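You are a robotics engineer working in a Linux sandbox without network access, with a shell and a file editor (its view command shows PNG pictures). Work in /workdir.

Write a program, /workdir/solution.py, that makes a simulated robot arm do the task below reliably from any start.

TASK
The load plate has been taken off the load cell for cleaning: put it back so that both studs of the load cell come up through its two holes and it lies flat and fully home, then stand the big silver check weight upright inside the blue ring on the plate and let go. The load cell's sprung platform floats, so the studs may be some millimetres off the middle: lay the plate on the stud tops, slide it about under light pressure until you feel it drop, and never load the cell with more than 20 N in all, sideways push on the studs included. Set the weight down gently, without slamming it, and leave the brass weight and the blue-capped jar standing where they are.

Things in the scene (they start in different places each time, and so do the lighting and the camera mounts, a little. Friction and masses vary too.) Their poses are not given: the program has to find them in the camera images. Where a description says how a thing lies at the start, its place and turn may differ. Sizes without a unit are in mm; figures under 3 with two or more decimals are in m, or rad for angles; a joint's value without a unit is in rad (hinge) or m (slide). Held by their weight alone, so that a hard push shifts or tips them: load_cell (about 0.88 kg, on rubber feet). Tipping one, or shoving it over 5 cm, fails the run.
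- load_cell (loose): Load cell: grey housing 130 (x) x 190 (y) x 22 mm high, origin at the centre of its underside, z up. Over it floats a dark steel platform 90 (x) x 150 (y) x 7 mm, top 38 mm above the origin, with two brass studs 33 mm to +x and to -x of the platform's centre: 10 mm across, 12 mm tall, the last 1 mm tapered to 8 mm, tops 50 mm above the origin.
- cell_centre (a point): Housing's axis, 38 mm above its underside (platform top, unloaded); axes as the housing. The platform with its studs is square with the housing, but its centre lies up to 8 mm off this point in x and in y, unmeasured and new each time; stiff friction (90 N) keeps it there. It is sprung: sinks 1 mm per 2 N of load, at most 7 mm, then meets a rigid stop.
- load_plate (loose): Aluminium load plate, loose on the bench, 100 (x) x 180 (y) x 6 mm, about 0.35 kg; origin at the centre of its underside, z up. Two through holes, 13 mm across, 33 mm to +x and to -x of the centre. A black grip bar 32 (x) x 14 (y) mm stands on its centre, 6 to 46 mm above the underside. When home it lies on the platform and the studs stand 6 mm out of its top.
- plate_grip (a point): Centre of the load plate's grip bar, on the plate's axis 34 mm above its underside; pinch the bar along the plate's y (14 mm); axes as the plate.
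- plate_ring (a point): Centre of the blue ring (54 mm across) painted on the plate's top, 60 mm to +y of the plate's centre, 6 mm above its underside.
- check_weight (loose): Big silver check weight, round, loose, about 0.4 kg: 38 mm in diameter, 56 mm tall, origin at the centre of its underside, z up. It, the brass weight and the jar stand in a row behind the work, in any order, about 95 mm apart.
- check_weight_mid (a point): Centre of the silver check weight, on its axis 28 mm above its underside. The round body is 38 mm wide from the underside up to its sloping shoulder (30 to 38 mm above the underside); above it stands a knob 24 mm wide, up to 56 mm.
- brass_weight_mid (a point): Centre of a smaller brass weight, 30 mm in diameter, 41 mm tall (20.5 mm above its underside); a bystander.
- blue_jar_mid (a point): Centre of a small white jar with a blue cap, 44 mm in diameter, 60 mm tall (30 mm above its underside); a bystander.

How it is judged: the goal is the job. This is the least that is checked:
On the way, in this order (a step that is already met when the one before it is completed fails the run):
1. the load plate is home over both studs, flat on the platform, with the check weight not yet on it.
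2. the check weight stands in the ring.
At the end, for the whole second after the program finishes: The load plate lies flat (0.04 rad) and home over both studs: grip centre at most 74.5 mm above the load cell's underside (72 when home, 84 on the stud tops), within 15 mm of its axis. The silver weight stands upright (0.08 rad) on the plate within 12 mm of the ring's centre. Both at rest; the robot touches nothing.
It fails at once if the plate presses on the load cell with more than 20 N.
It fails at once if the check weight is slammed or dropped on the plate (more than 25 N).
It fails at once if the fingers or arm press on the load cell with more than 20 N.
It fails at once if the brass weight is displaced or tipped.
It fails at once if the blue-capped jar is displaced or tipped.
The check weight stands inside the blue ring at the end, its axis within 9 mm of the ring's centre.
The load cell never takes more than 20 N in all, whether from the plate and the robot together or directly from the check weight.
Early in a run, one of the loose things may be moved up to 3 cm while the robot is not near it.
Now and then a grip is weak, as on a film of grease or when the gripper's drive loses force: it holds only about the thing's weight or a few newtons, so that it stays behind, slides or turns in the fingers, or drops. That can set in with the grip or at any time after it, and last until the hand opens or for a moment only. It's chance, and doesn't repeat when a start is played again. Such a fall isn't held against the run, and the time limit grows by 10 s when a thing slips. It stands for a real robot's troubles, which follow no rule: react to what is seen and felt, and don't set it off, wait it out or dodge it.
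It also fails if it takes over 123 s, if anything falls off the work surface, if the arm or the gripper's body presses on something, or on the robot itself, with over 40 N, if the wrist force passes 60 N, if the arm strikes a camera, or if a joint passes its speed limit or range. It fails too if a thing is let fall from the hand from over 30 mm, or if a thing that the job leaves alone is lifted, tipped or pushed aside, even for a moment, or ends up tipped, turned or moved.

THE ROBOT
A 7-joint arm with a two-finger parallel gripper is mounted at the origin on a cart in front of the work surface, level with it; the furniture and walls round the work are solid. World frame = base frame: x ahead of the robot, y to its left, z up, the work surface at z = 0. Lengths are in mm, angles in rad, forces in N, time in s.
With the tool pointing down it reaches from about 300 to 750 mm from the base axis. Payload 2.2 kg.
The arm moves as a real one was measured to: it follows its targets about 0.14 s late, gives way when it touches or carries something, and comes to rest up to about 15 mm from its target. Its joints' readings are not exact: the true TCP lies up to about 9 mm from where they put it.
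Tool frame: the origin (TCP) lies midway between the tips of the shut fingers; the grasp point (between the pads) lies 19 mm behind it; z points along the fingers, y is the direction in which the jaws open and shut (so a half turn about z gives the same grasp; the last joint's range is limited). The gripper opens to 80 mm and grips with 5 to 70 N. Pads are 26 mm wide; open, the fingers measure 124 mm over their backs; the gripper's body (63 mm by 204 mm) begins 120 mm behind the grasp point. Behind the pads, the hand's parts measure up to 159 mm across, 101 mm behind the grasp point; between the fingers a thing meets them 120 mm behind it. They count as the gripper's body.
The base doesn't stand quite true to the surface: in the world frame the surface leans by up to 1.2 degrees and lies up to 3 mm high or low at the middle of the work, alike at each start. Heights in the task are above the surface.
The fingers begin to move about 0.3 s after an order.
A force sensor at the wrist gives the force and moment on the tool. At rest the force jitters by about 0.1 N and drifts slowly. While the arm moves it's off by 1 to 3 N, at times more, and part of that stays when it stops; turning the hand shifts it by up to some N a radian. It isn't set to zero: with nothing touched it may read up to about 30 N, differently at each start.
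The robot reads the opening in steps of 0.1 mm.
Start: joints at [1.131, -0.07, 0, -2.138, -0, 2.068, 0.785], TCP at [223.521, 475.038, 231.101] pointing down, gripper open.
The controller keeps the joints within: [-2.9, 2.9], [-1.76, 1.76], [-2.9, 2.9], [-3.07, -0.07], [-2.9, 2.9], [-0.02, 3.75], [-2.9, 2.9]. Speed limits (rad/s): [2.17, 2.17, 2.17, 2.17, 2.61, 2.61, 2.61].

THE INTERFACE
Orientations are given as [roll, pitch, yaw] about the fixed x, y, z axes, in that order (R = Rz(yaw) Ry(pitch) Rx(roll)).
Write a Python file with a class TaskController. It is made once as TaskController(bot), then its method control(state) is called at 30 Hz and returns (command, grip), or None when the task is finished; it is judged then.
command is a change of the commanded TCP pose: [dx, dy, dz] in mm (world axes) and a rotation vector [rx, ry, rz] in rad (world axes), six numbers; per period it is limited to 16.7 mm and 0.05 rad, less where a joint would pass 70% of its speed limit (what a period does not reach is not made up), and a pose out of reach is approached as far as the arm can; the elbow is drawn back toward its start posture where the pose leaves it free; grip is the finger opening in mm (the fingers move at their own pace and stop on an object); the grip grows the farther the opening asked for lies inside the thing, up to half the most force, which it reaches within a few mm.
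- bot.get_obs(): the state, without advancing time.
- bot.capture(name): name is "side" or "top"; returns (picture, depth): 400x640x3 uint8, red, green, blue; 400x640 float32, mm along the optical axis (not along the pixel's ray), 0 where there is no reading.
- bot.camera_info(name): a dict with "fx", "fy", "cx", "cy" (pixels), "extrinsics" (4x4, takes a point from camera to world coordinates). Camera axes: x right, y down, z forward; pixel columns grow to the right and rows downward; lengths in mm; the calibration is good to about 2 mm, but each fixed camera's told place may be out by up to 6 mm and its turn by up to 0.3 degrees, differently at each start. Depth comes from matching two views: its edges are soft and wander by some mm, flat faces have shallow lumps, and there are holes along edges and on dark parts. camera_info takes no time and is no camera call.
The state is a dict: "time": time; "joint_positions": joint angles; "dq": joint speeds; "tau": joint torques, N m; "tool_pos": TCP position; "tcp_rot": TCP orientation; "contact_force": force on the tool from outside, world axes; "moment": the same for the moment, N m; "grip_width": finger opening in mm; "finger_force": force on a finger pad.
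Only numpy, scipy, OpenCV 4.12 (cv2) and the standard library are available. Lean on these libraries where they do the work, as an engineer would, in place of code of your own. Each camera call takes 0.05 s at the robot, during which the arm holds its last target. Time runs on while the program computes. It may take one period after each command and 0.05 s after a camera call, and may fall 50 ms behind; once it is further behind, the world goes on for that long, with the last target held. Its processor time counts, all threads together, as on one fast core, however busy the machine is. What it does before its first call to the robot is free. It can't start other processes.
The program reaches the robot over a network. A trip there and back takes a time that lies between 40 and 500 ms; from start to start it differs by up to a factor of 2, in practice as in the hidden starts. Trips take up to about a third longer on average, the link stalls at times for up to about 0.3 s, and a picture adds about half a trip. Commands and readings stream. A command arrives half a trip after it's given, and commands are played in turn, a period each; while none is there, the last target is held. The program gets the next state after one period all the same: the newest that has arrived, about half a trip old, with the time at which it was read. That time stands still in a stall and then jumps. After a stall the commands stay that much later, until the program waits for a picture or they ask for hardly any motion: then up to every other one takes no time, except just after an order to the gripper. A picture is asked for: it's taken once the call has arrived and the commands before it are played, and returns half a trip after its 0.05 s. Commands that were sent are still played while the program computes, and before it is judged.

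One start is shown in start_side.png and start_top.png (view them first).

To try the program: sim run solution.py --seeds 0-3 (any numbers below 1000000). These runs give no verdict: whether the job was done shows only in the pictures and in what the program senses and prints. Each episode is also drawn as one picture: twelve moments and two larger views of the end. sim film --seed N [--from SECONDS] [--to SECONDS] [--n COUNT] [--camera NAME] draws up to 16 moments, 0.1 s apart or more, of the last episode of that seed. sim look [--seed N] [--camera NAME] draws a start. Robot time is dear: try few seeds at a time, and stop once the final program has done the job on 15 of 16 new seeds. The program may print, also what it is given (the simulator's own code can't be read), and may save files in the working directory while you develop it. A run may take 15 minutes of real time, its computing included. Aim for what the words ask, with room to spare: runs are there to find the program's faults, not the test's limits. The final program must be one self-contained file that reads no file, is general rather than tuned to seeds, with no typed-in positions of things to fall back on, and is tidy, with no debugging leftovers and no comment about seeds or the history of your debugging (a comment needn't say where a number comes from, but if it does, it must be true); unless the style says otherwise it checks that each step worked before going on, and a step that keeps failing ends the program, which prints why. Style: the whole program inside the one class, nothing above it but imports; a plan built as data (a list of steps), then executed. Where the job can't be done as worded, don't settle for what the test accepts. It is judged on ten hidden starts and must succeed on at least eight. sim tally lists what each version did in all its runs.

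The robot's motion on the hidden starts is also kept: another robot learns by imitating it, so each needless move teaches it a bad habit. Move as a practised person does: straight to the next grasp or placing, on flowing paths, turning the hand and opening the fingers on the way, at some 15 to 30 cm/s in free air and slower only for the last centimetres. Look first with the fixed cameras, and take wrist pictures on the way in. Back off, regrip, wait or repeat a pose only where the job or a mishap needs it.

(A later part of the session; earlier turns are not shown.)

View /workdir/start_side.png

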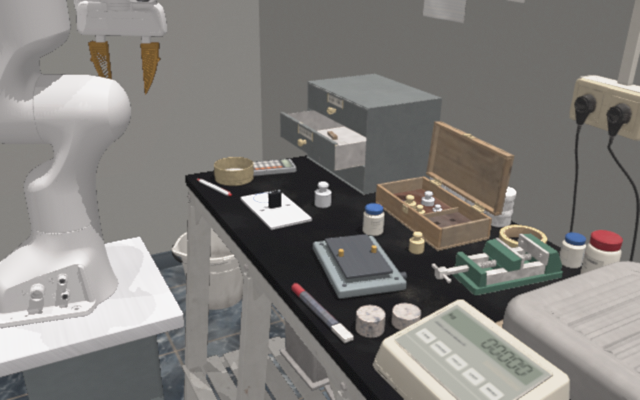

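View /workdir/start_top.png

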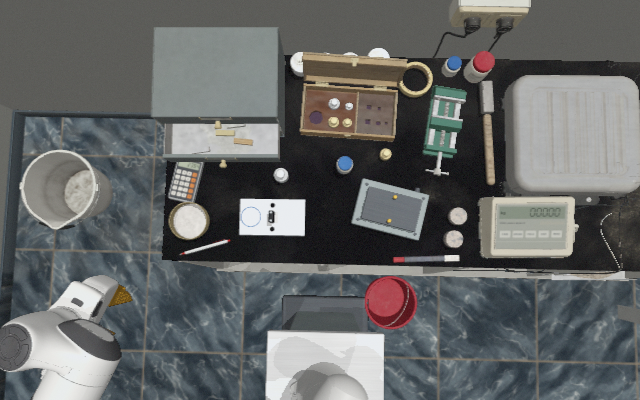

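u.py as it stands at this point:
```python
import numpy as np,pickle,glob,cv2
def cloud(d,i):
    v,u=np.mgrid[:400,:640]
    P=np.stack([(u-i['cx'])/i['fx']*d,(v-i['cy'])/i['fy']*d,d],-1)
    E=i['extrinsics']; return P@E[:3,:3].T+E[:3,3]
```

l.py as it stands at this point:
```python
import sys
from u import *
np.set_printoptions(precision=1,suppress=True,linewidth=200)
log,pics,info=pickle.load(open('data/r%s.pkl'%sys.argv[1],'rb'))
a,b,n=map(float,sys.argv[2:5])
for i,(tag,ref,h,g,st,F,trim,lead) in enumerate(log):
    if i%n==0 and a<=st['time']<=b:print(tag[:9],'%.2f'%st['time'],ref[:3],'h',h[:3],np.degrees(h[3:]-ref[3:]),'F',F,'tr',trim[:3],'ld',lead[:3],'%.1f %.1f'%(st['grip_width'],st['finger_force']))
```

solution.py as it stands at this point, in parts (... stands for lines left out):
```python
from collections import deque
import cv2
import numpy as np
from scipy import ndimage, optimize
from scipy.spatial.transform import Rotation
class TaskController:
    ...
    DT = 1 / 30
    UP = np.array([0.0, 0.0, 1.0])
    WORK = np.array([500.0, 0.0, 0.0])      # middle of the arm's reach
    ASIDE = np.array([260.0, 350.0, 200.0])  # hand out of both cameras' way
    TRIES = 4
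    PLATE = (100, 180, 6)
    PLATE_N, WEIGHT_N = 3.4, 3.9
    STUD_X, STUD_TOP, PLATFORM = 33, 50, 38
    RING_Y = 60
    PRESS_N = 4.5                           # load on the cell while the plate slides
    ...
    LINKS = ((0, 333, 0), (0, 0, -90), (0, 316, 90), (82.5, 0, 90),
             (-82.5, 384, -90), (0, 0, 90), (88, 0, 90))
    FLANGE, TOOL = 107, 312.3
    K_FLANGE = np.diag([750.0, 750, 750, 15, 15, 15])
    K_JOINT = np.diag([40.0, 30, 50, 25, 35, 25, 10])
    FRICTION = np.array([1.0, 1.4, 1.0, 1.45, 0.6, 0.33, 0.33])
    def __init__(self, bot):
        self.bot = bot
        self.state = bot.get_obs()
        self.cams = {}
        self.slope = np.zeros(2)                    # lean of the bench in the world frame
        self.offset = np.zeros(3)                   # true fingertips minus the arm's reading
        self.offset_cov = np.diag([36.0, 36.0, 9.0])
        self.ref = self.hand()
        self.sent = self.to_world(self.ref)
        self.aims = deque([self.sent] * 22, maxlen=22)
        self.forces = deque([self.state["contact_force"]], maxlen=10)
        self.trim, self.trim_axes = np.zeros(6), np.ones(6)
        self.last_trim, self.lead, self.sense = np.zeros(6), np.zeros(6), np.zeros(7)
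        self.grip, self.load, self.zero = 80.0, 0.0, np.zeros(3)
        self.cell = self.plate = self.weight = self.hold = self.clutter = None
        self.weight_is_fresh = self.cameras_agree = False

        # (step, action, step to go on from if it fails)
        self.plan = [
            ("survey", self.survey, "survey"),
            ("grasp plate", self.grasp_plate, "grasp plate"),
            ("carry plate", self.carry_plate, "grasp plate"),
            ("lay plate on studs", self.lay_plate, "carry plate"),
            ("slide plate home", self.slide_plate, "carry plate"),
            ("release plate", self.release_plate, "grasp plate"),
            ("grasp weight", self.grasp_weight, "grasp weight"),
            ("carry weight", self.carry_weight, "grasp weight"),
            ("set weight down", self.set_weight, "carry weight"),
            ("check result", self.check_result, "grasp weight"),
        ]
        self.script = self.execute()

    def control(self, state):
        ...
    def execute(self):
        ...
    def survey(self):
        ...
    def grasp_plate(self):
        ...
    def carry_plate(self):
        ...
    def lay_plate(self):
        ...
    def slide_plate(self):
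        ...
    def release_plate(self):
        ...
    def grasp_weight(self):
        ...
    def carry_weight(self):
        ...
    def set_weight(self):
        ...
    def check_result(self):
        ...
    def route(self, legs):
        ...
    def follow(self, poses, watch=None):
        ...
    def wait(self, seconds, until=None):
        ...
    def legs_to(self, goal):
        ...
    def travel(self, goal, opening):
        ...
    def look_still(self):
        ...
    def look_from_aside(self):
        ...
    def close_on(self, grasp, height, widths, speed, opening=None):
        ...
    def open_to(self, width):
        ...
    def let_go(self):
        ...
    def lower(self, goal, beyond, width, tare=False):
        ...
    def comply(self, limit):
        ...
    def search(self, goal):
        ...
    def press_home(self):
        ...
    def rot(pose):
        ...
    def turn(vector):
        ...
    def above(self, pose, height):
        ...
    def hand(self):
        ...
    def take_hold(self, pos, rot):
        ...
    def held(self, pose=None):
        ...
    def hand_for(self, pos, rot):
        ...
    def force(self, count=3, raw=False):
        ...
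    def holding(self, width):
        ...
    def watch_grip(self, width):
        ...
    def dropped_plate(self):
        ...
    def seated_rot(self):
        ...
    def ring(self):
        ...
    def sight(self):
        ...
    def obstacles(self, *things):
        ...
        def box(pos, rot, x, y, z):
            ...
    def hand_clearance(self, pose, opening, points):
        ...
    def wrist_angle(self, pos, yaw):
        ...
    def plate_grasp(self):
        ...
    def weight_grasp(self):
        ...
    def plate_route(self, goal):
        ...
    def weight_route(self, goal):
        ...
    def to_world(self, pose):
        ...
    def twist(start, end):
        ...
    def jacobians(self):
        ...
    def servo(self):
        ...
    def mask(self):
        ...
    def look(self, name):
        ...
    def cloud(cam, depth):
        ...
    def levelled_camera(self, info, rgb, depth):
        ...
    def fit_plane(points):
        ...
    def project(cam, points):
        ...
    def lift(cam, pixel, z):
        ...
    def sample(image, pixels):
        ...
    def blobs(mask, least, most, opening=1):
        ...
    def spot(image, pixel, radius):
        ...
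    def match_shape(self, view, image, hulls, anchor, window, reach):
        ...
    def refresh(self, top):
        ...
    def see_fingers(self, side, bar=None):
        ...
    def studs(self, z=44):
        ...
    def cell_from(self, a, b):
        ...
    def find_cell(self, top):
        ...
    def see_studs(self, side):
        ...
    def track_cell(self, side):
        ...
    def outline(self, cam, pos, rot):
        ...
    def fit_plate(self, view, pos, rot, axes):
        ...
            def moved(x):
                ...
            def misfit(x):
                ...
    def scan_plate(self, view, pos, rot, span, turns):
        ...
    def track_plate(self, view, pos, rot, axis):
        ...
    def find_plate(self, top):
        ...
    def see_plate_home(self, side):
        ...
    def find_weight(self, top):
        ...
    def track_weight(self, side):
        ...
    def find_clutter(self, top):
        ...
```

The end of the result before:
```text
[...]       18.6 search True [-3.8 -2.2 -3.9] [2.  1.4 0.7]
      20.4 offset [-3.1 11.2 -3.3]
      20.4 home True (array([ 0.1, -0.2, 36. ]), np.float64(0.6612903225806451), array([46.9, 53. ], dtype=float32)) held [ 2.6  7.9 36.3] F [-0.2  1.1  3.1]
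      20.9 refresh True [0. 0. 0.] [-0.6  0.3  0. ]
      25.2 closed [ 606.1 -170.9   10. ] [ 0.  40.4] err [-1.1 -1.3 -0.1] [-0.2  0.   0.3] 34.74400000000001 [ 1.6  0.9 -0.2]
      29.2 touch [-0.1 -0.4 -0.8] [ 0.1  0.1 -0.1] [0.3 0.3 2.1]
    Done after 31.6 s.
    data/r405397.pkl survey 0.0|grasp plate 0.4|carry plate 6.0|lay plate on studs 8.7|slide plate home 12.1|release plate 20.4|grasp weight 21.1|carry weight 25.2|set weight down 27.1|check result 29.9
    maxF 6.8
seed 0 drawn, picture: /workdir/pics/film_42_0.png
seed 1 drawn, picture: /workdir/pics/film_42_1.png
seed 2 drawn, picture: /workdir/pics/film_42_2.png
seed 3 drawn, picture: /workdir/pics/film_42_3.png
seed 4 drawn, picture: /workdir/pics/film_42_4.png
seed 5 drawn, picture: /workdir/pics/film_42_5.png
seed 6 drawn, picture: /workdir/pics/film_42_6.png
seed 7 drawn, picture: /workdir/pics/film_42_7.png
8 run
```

```bash
cd /workdir; cat > fit.py <<'E'
import sys
from u import *
from solution import TaskController as T, Rotation
np.set_printoptions(precision=1,suppress=True,linewidth=200)
c=T.__new__(T);tiles=[]
def view(p):
    rgb=p[2].astype('f');return dict(cam=p[4],rgb=rgb,grey=rgb.mean(2),yellow=rgb[...,:2].mean(2)-rgb[...,2])
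def cases():
  for f in sorted(glob.glob('data/r*.pkl')):
    log,pics,info=pickle.load(open(f,'rb'))
    if 'extra' not in info:continue
    ks=[k for k,p in enumerate(pics) if p[1]=='release plate']
    if not ks:continue
    e=ks[0]-1;cell=info['extra'][e][0];hE=pics[e][6]
    k0=max(k for k in range(e) if pics[k][1].startswith('lay'))
    for k in range(k0,e+1):
        h=pics[k][6];dR=c.rot(h)@c.rot(hE).T
        rot=dR@cell[1];pos=h[:3]+dR@(cell[0]+[0,0,36.3]-hE[:3])
        yield f,k-k0,k==e,view(pics[k]),pos,rot,cell
if __name__=='__main__':
  for f,k,last,v,pos,rot,cell in cases():
    p,r,q=c.fit_plate(v,*c.scan_plate(v,pos,rot,16,[[0,0,0]]),[2]);p2,r2,q2=c.fit_plate(v,p,r,[1,2])
    print(f,k,pos[2].round(1),p-pos,np.degrees(Rotation.from_matrix(rot.T@r).as_rotvec()[2]).round(1),'%.2f'%q,'|',np.degrees(Rotation.from_matrix(rot.T@r2).as_rotvec()[1:]),'%.2f'%q2)
    u,w=c.project(v['cam'],pos).astype(int);a=cv2.resize(v['rgb'][w-32:w+32,u-55:u+55,::-1].astype('uint8'),None,fx=5,fy=5,interpolation=cv2.INTER_CUBIC)
    for pp,rr,col in((p,r,(0,0,255)),):
      for x in c.project(v['cam'],pp+c.outline(v['cam'],pp,rr)[0][::2]@rr.T):cv2.circle(a,tuple(((x-[u-55,w-32]+.5)*5).astype(int)),1,col,-1)
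    cv2.putText(a,f[6:12],(5,15),0,.5,(0,255,255));tiles.append(a)
  tiles=tiles[:15]
  cv2.imwrite('t1.png',np.vstack([np.hstack(tiles[i:i+3]) for i in range(0,15,3)]))
E
python3 fit.py; sim film --seed 5 --from 5.5 --to 8 --n 12 --camera side
```

View /workdir/t1.png

```text
data/r388255.pkl 0 94.8 [-0.2 -1.9 -0. ] -0.6 0.77 | [-0.7 -0.2] 0.73
data/r388255.pkl 1 47.8 [-0.4  0.8 -0. ] -0.1 0.81 | [-0.2 -0.1] 0.81
data/r388255.pkl 2 36.3 [1.5 2.1 0. ] 0.5 0.66 | [1.6 0.4] 0.77
data/r390128.pkl 0 91.8 [ 2.  -1.7 -0. ] -0.2 0.85 | [-0.4 -0.3] 0.88
data/r390128.pkl 1 47.6 [ 0.9  1.4 -0. ] 0.3 0.86 | [-0.1  0.3] 0.85
data/r390128.pkl 2 36.3 [0.9 0.9 0. ] 0.3 0.84 | [0.3 0.4] 0.84
data/r404054.pkl 0 91.1 [ 0.9  0.8 -0. ] 2.2 0.65 | [0.1 2.3] 0.65
data/r404054.pkl 1 48.0 [ 0.4  2.2 -0. ] 0.2 0.65 | [0.7 1.4] 0.69
data/r404054.pkl 2 36.3 [ 0.6 -0.   0. ] 0.1 0.71 | [0.3 0.5] 0.73
data/r404247.pkl 0 94.9 [-0.6 -6.  -0. ] 0.1 0.93 | [0.1 0.1] 0.93
data/r404247.pkl 1 47.8 [ 0.7 -0.9  0. ] -0.0 0.91 | [0.3 0. ] 0.91
data/r404247.pkl 2 36.3 [ 0.8 -0.9  0. ] -0.1 0.91 | [ 0.3 -0.1] 0.91
data/r405397.pkl 0 93.4 [-0.1  1.5 -0. ] 0.2 0.67 | [0.8 2. ] 0.66
data/r405397.pkl 1 47.2 [-0.7  2.7 -0. ] 0.4 0.65 | [1.2 1.7] 0.66
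data/r405397.pkl 2 36.3 [-0.2 -0.7  0. ] 1.0 0.66 | [1.5 2. ] 0.71
data/r405413.pkl 0 95.5 [-1.3  2.3 -0. ] -0.5 0.69 | [-0.6 -1. ] 0.71
data/r405413.pkl 1 47.5 [-0.7  4.3 -0. ] 0.3 0.64 | [-1.  -0.6] 0.65
data/r405413.pkl 2 36.3 [-0.8  2.5  0. ] 0.4 0.65 | [-0.7 -0.2] 0.65
data/r406268.pkl 0 89.4 [ 7.6  2.2 -0.8] -2.1 0.63 | [-1.3 -2.7] 0.77
data/r406268.pkl 1 45.6 [ 4.5  7.6 -0.1] -0.1 0.61 | [-2.7 -1.1] 0.75
data/r406268.pkl 2 36.3 [3.7 4.2 0. ] -0.1 0.71 | [-2.4 -0.8] 0.81
picture: /workdir/pics/part_0_5.png
```

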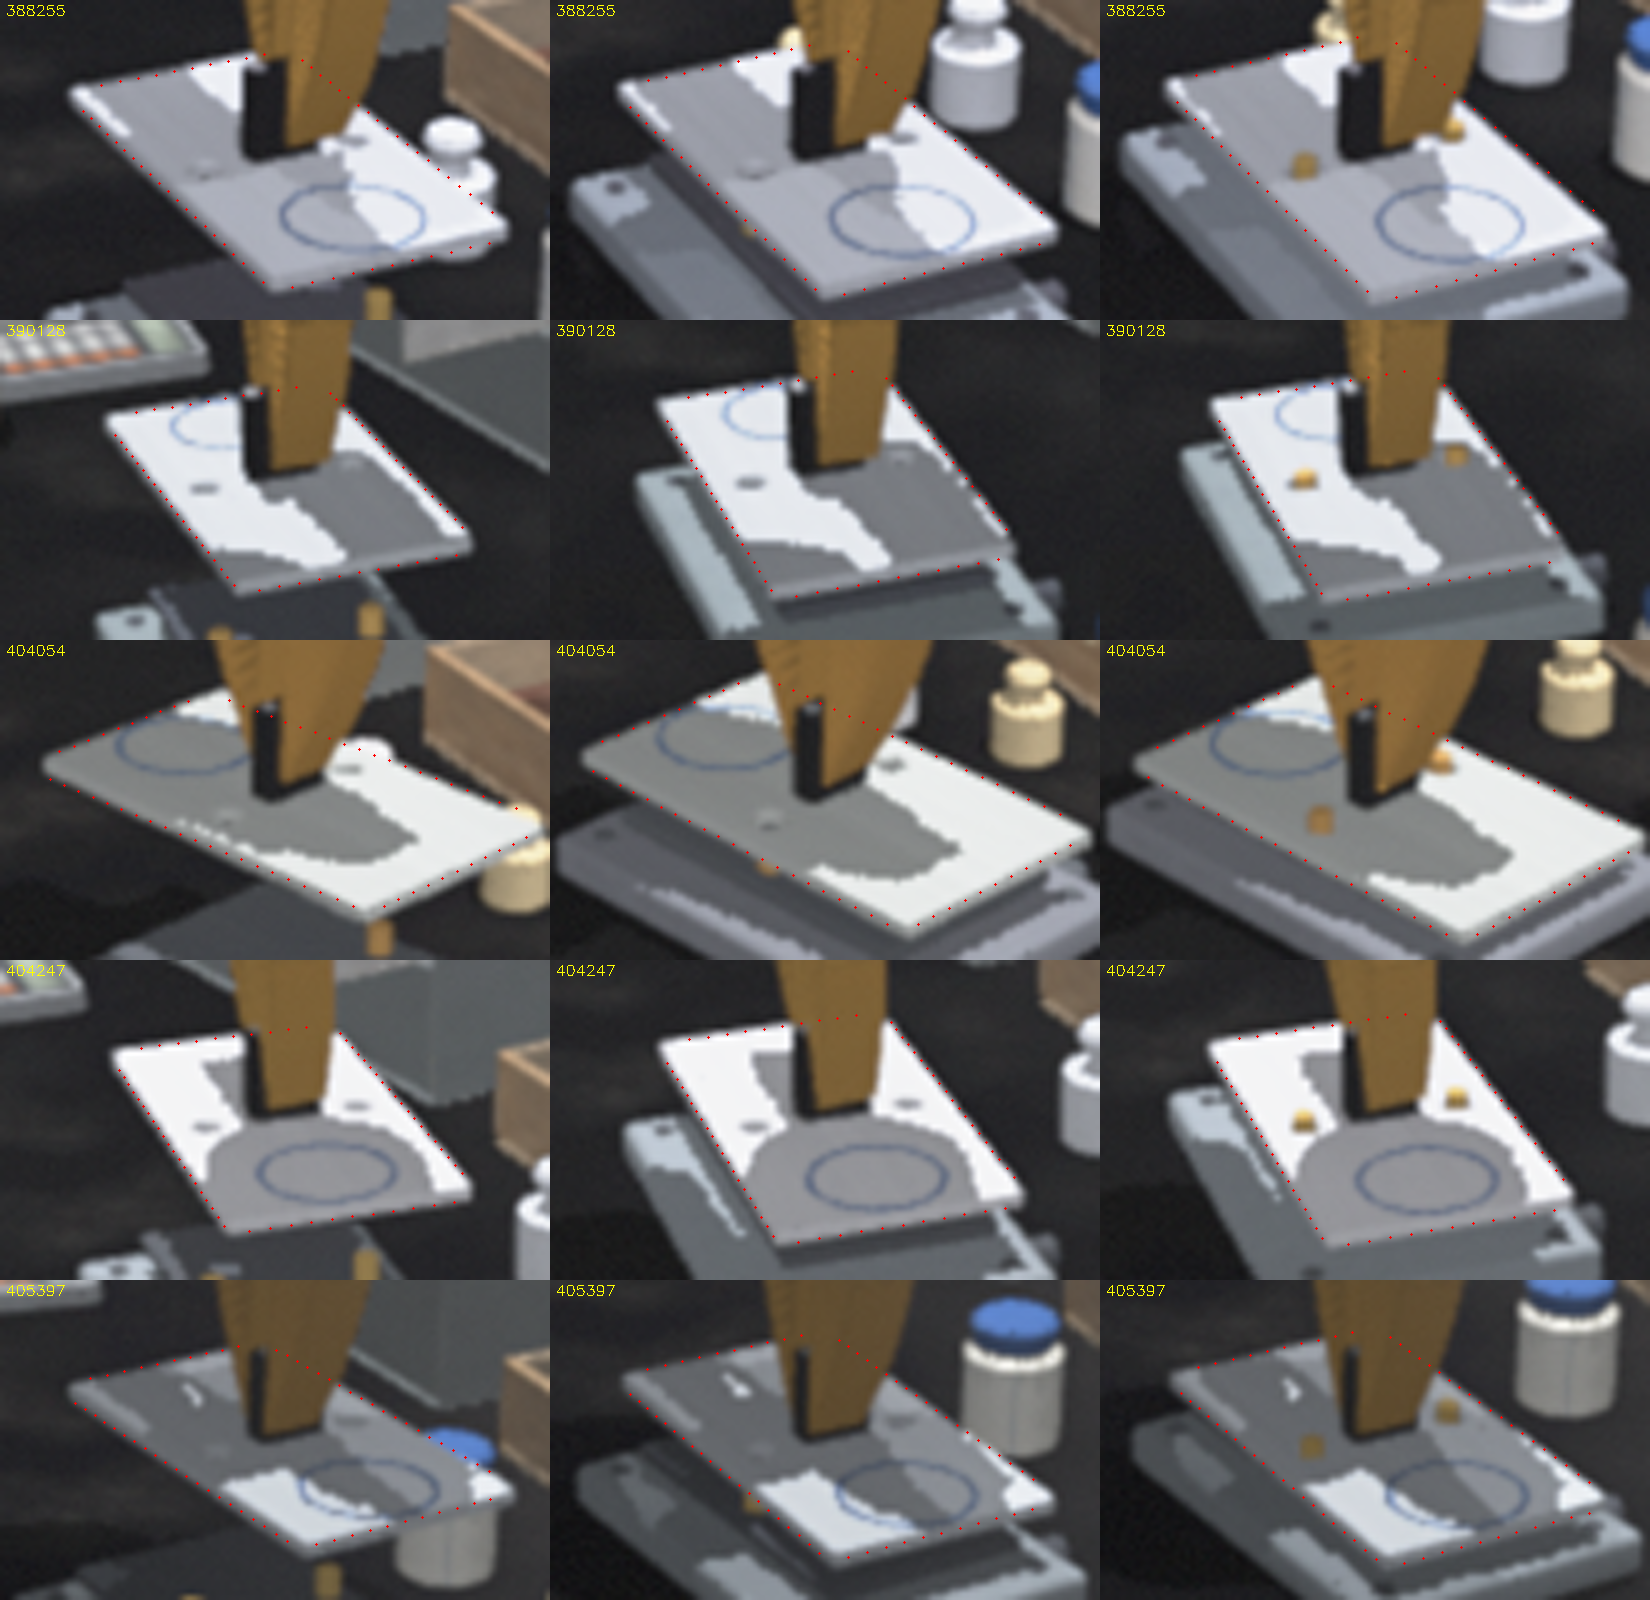

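```bash
cd /workdir; python3 l.py 404247 17.5 23 4
```

View /workdir/pics/part_0_5.png

```text
release p 17.65 [492.7 -65.6  43.9] h [492.8 -66.1  50.8] [ 0.  -0.5 -0. ] F [-0.2 -0.1  2.8] tr [-0.6 -1.6  4. ] ld [ 2.5 -0.8  0.5] 18.4 0.0
grasp wei 17.79 [492.7 -65.6  44. ] h [493.6 -66.7  50.7] [ 0.1 -0.6 -0.1] F [ 0.4 -0.3 -0.1] tr [-0.7 -1.6  3.5] ld [ 1.7 -0.8 -2.2] 32.0 0.0
grasp wei 17.91 [492.7 -65.6  47. ] h [493.7 -66.9  50.5] [ 0.1 -0.7 -0.1] F [ 0.5 -0.1 -0.3] tr [-0.8 -1.4  2.8] ld [-0.3 -1.   1.2] 39.2 0.0
grasp wei 18.06 [492.7 -65.6  58.5] h [493.7 -67.   50.5] [ 0.1 -0.7 -0.1] F [ 0.6 -0.2 -0.1] tr [-0.9 -1.3  2.9] ld [-0.7 -2.1  3. ] 40.0 0.0
grasp wei 18.18 [492.7 -65.6  78.7] h [493.3 -66.9  49.8] [ 0.1 -0.6 -0.1] F [ 0.7 -0.4 -0.3] tr [-1.  -1.2  2.9] ld [-0.6 -1.7  3.3] 40.0 0.0
grasp wei 18.32 [492.8 -65.6  97.3] h [491.8 -66.6  48.3] [ 0.  -0.3 -0.1] F [ 0.8 -0.7 -0.2] tr [-1.  -1.1  2.9] ld [-0.6 -1.3  3.4] 40.0 0.0
grasp wei 18.46 [495.4 -65.4 106. ] h [490.5 -66.4  49. ] [-0.   0.2 -1.1] F [ 0.5 -0.7 -0.8] tr [-0.9 -1.1  2.9] ld [-0.2  0.2  3.2] 49.3 0.0
grasp wei 18.57 [506.  -64.3 106.6] h [491.3 -66.3  55.2] [-0.   0.2 -4.8] F [ 0.3 -0.1 -1.1] tr [-0.8 -1.1  2.9] ld [ 3.   0.6 -1.7] 59.3 0.0
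grasp wei 18.72 [525.2 -62.3 104.5] h [494.  -65.5  75.3] [  0.2  -0.4 -11.6] F [ 0.9 -0.3 -0.6] tr [-0.8 -1.1  2.9] ld [ 3.5  0.7 -2.4] 61.9 0.0
grasp wei 18.85 [548.3 -59.9 102.1] h [496.  -64.4  95.8] [  0.4  -1.6 -19.7] F [0.3 0.1 0.1] tr [-0.9 -1.1  2.9] ld [ 3.8  2.4 -2.3] 62.0 0.0
grasp wei 18.99 [571.7 -57.5  99.6] h [499.4 -63.9 107.2] [  0.4  -2.8 -26. ] F [ 0.2 -0.6 -0.4] tr [-0.9 -1.1  2.9] ld [ 3.9  3.4 -2.1] 62.0 0.0
grasp wei 19.12 [595.1 -55.1  97.1] h [506.7 -63.4 110.4] [  0.2  -3.4 -29.5] F [-1.2 -0.3  0.2] tr [-0.9 -1.1  2.9] ld [ 3.9  3.6 -2. ] 62.0 0.0
grasp wei 19.26 [615.8 -53.   94.9] h [522.6 -61.2 111. ] [  0.1  -3.5 -29.8] F [-1.7  1.1 -0.6] tr [-0.9 -1.1  2.9] ld [ 4.   3.7 -1.9] 62.0 0.0
grasp wei 19.36 [628.7 -51.6  91.5] h [539.1 -58.6 109.8] [ -0.1  -3.3 -28.4] F [-0.5  1.4 -1.8] tr [-0.8 -1.1  2.8] ld [ 3.6  1.2 -1.8] 62.0 0.0
grasp wei 19.52 [632.9 -51.2  83.6] h [567.8 -53.3 105.6] [  0.   -2.3 -20.2] F [-0.3  3.2 -0. ] tr [-0.8 -1.1  2.8] ld [ 5.9 -0.7 -2. ] 62.0 0.0
grasp wei 19.63 [633.3 -51.2  79.4] h [588.8 -48.8 101.8] [  0.4  -1.6 -13.4] F [-1.4  5.3 -0.8] tr [-0.7 -1.2  2.7] ld [ 4.5 -0.9 -2.5] 62.0 0.0
grasp wei 19.77 [633.3 -51.2  75.7] h [610.1 -45.7  97.5] [ 0.7 -0.9 -6.7] F [-1.   5.  -0.5] tr [-0.6 -1.3  2.7] ld [ 1.5 -0.8 -3.1] 62.0 0.0
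grasp wei 19.92 [633.3 -51.2  68. ] h [627.3 -46.7  90.4] [ 0.2 -0.4 -2.2] F [-1.4  5.2 -0.4] tr [-0.6 -1.6  2.7] ld [ 0.7 -1.  -3.2] 62.0 0.0
grasp wei 20.06 [633.3 -51.2  58. ] h [631.8 -47.9  81. ] [ 0.2 -0.  -0.7] F [-1.7  5.7 -1.9] tr [-0.5 -1.8  2.8] ld [ 0.5 -1.4 -3.2] 62.0 0.0
grasp wei 20.19 [633.3 -51.2  47.6] h [632.4 -48.   75.7] [ 0.2  0.  -0.3] F [-2.3  5.7 -1. ] tr [-0.5 -2.   2.8] ld [ 0.4 -2.  -3.1] 62.0 0.0
grasp wei 20.30 [633.3 -51.2  37.2] h [633.4 -48.1  73.5] [ 0.1 -0.1 -0.2] F [-2.2  5.9 -0.5] tr [-0.5 -2.2  2.9] ld [ 0.3 -2.5 -3.1] 62.0 0.0
grasp wei 20.46 [633.3 -51.2  26.9] h [633.7 -48.   66.9] [ 0.  -0.3 -0.2] F [-2.4  6.  -0.7] tr [-0.5 -2.4  2.9] ld [ 0.3 -3.2 -3.1] 62.0 0.0
grasp wei 20.56 [633.3 -51.2  17.7] h [633.3 -48.3  59.8] [ 0.  -0.3 -0.1] F [-2.2  6.  -0.9] tr [-0.5 -2.5  2.9] ld [ 0.2 -3.5 -3.1] 62.0 0.0
grasp wei 20.73 [633.3 -51.2  12. ] h [632.7 -49.6  45.7] [-0.  -0.2 -0.2] F [-2.6  5.8 -1.6] tr [-0.5 -2.6  2.9] ld [ 0.1 -3.5 -3.1] 62.0 0.0
grasp wei 20.86 [633.3 -51.2  10.1] h [632.6 -50.8  34.6] [-0.  -0.1 -0.2] F [-2.2  5.5 -0.9] tr [-0.4 -2.6  2.9] ld [ 0.1 -3.5 -3. ] 62.0 0.0
grasp wei 20.98 [633.3 -51.2  10. ] h [632.6 -51.8  24.9] [-0.1 -0.1 -0.2] F [-2.4  5.2 -1. ] tr [-0.4 -2.6  2.9] ld [ 0.4 -3.5 -3. ] 62.0 0.0
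grasp wei 21.12 [633.3 -51.2  10. ] h [632.4 -52.5  15.8] [-0.1 -0.1 -0.2] F [-2.1  6.1 -1. ] tr [-0.4 -2.5  2.8] ld [ 0.9 -3.5 -2.9] 62.0 0.0
grasp wei 21.26 [633.3 -51.2  10. ] h [632.1 -52.8  10.5] [-0.  -0.  -0.3] F [-1.9  5.7 -1.1] tr [-0.4 -2.5  2.8] ld [ 1.1 -3.5 -2.9] 62.0 0.0
grasp wei 21.39 [633.3 -51.2  10. ] h [631.9 -52.9   9.1] [-0.  -0.  -0.3] F [-2.6  6.  -0.9] tr [-0.4 -2.5  2.8] ld [ 1.1 -3.4 -2.9] 62.0 0.0
grasp wei 21.51 [633.3 -51.2  10. ] h [632.  -53.    9.1] [-0.  -0.  -0.3] F [-2.4  6.2 -0.9] tr [-0.4 -2.5  2.8] ld [ 1.1 -3.4 -2.9] 62.0 0.0
grasp wei 21.64 [633.3 -51.2  10. ] h [632.  -53.    9.1] [-0.  -0.  -0.3] F [-2.3  6.2 -1.1] tr [-0.4 -2.5  2.8] ld [ 1.1 -3.4 -2.9] 62.0 0.0
grasp wei 21.78 [633.3 -51.2  10. ] h [632.  -53.1   9.1] [-0.  -0.  -0.2] F [-2.1  6.2 -1. ] tr [-0.4 -2.5  2.8] ld [ 1.1 -3.4 -2.9] 62.0 0.0
grasp wei 21.93 [633.3 -51.2  10. ] h [632.  -53.4   9.1] [-0.  -0.  -0.2] F [-2.2  6.1 -0.8] tr [-0.4 -2.5  2.8] ld [ 1.1 -3.5 -2.9] 51.9 0.0
grasp wei 22.04 [633.3 -51.2  10. ] h [631.9 -53.5   9.1] [-0.1 -0.  -0.2] F [-2.3  6.1 -0.9] tr [-0.4 -2.5  2.8] ld [ 1.1 -3.5 -2.9] 40.5 0.0
carry wei 22.18 [633.3 -51.2  10.1] h [632.1 -53.8   9.2] [-0.1 -0.  -0.2] F [-2.4  6.1 -1.4] tr [-0.3 -2.2  2.9] ld [ 2.4 -3.4  0.5] 33.9 35.0
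carry wei 22.32 [633.3 -51.2  12.8] h [632.1 -53.8   9.2] [-0.1 -0.  -0.2] F [-2.3  6.2 -1.3] tr [-0.1 -1.9  3. ] ld [-0.9 -2.8  5.5] 33.9 35.0
carry wei 22.45 [633.3 -51.2  23.3] h [632.1 -53.8   9.2] [-0.1 -0.  -0.2] F [-2.4  6.3 -1.2] tr [ 0.  -1.6  3.1] ld [-2.1 -1.4  7. ] 33.9 35.0
carry wei 22.59 [633.3 -51.2  42.5] h [632.1 -53.8   9.2] [-0.1 -0.  -0.2] F [-2.3  6.1 -1.1] tr [ 0.1 -1.3  3.1] ld [-3.8  1.4  7.3] 33.9 35.0
carry wei 22.72 [633.3 -51.2  65.5] h [632.1 -53.8   9.2] [-0.1 -0.  -0.2] F [-2.4  5.8 -2.9] tr [ 0.2 -1.2  3.2] ld [-5.   3.7  7.4] 33.9 35.0
carry wei 22.84 [633.3 -51.2  88.1] h [631.2 -53.4   9.8] [ 0.   0.2 -0.2] F [-2.1  6.2 -5.8] tr [ 0.2 -1.1  3.2] ld [-5.2  4.   7.4] 33.9 35.0
carry wei 22.96 [633.1 -51.2 105.4] h [630.1 -52.7  15.3] [ 0.2  0.4 -0.1] F [-2.9  6.  -6.8] tr [ 0.2 -1.1  3.2] ld [-5.2  4.   7.3] 33.9 35.0
```

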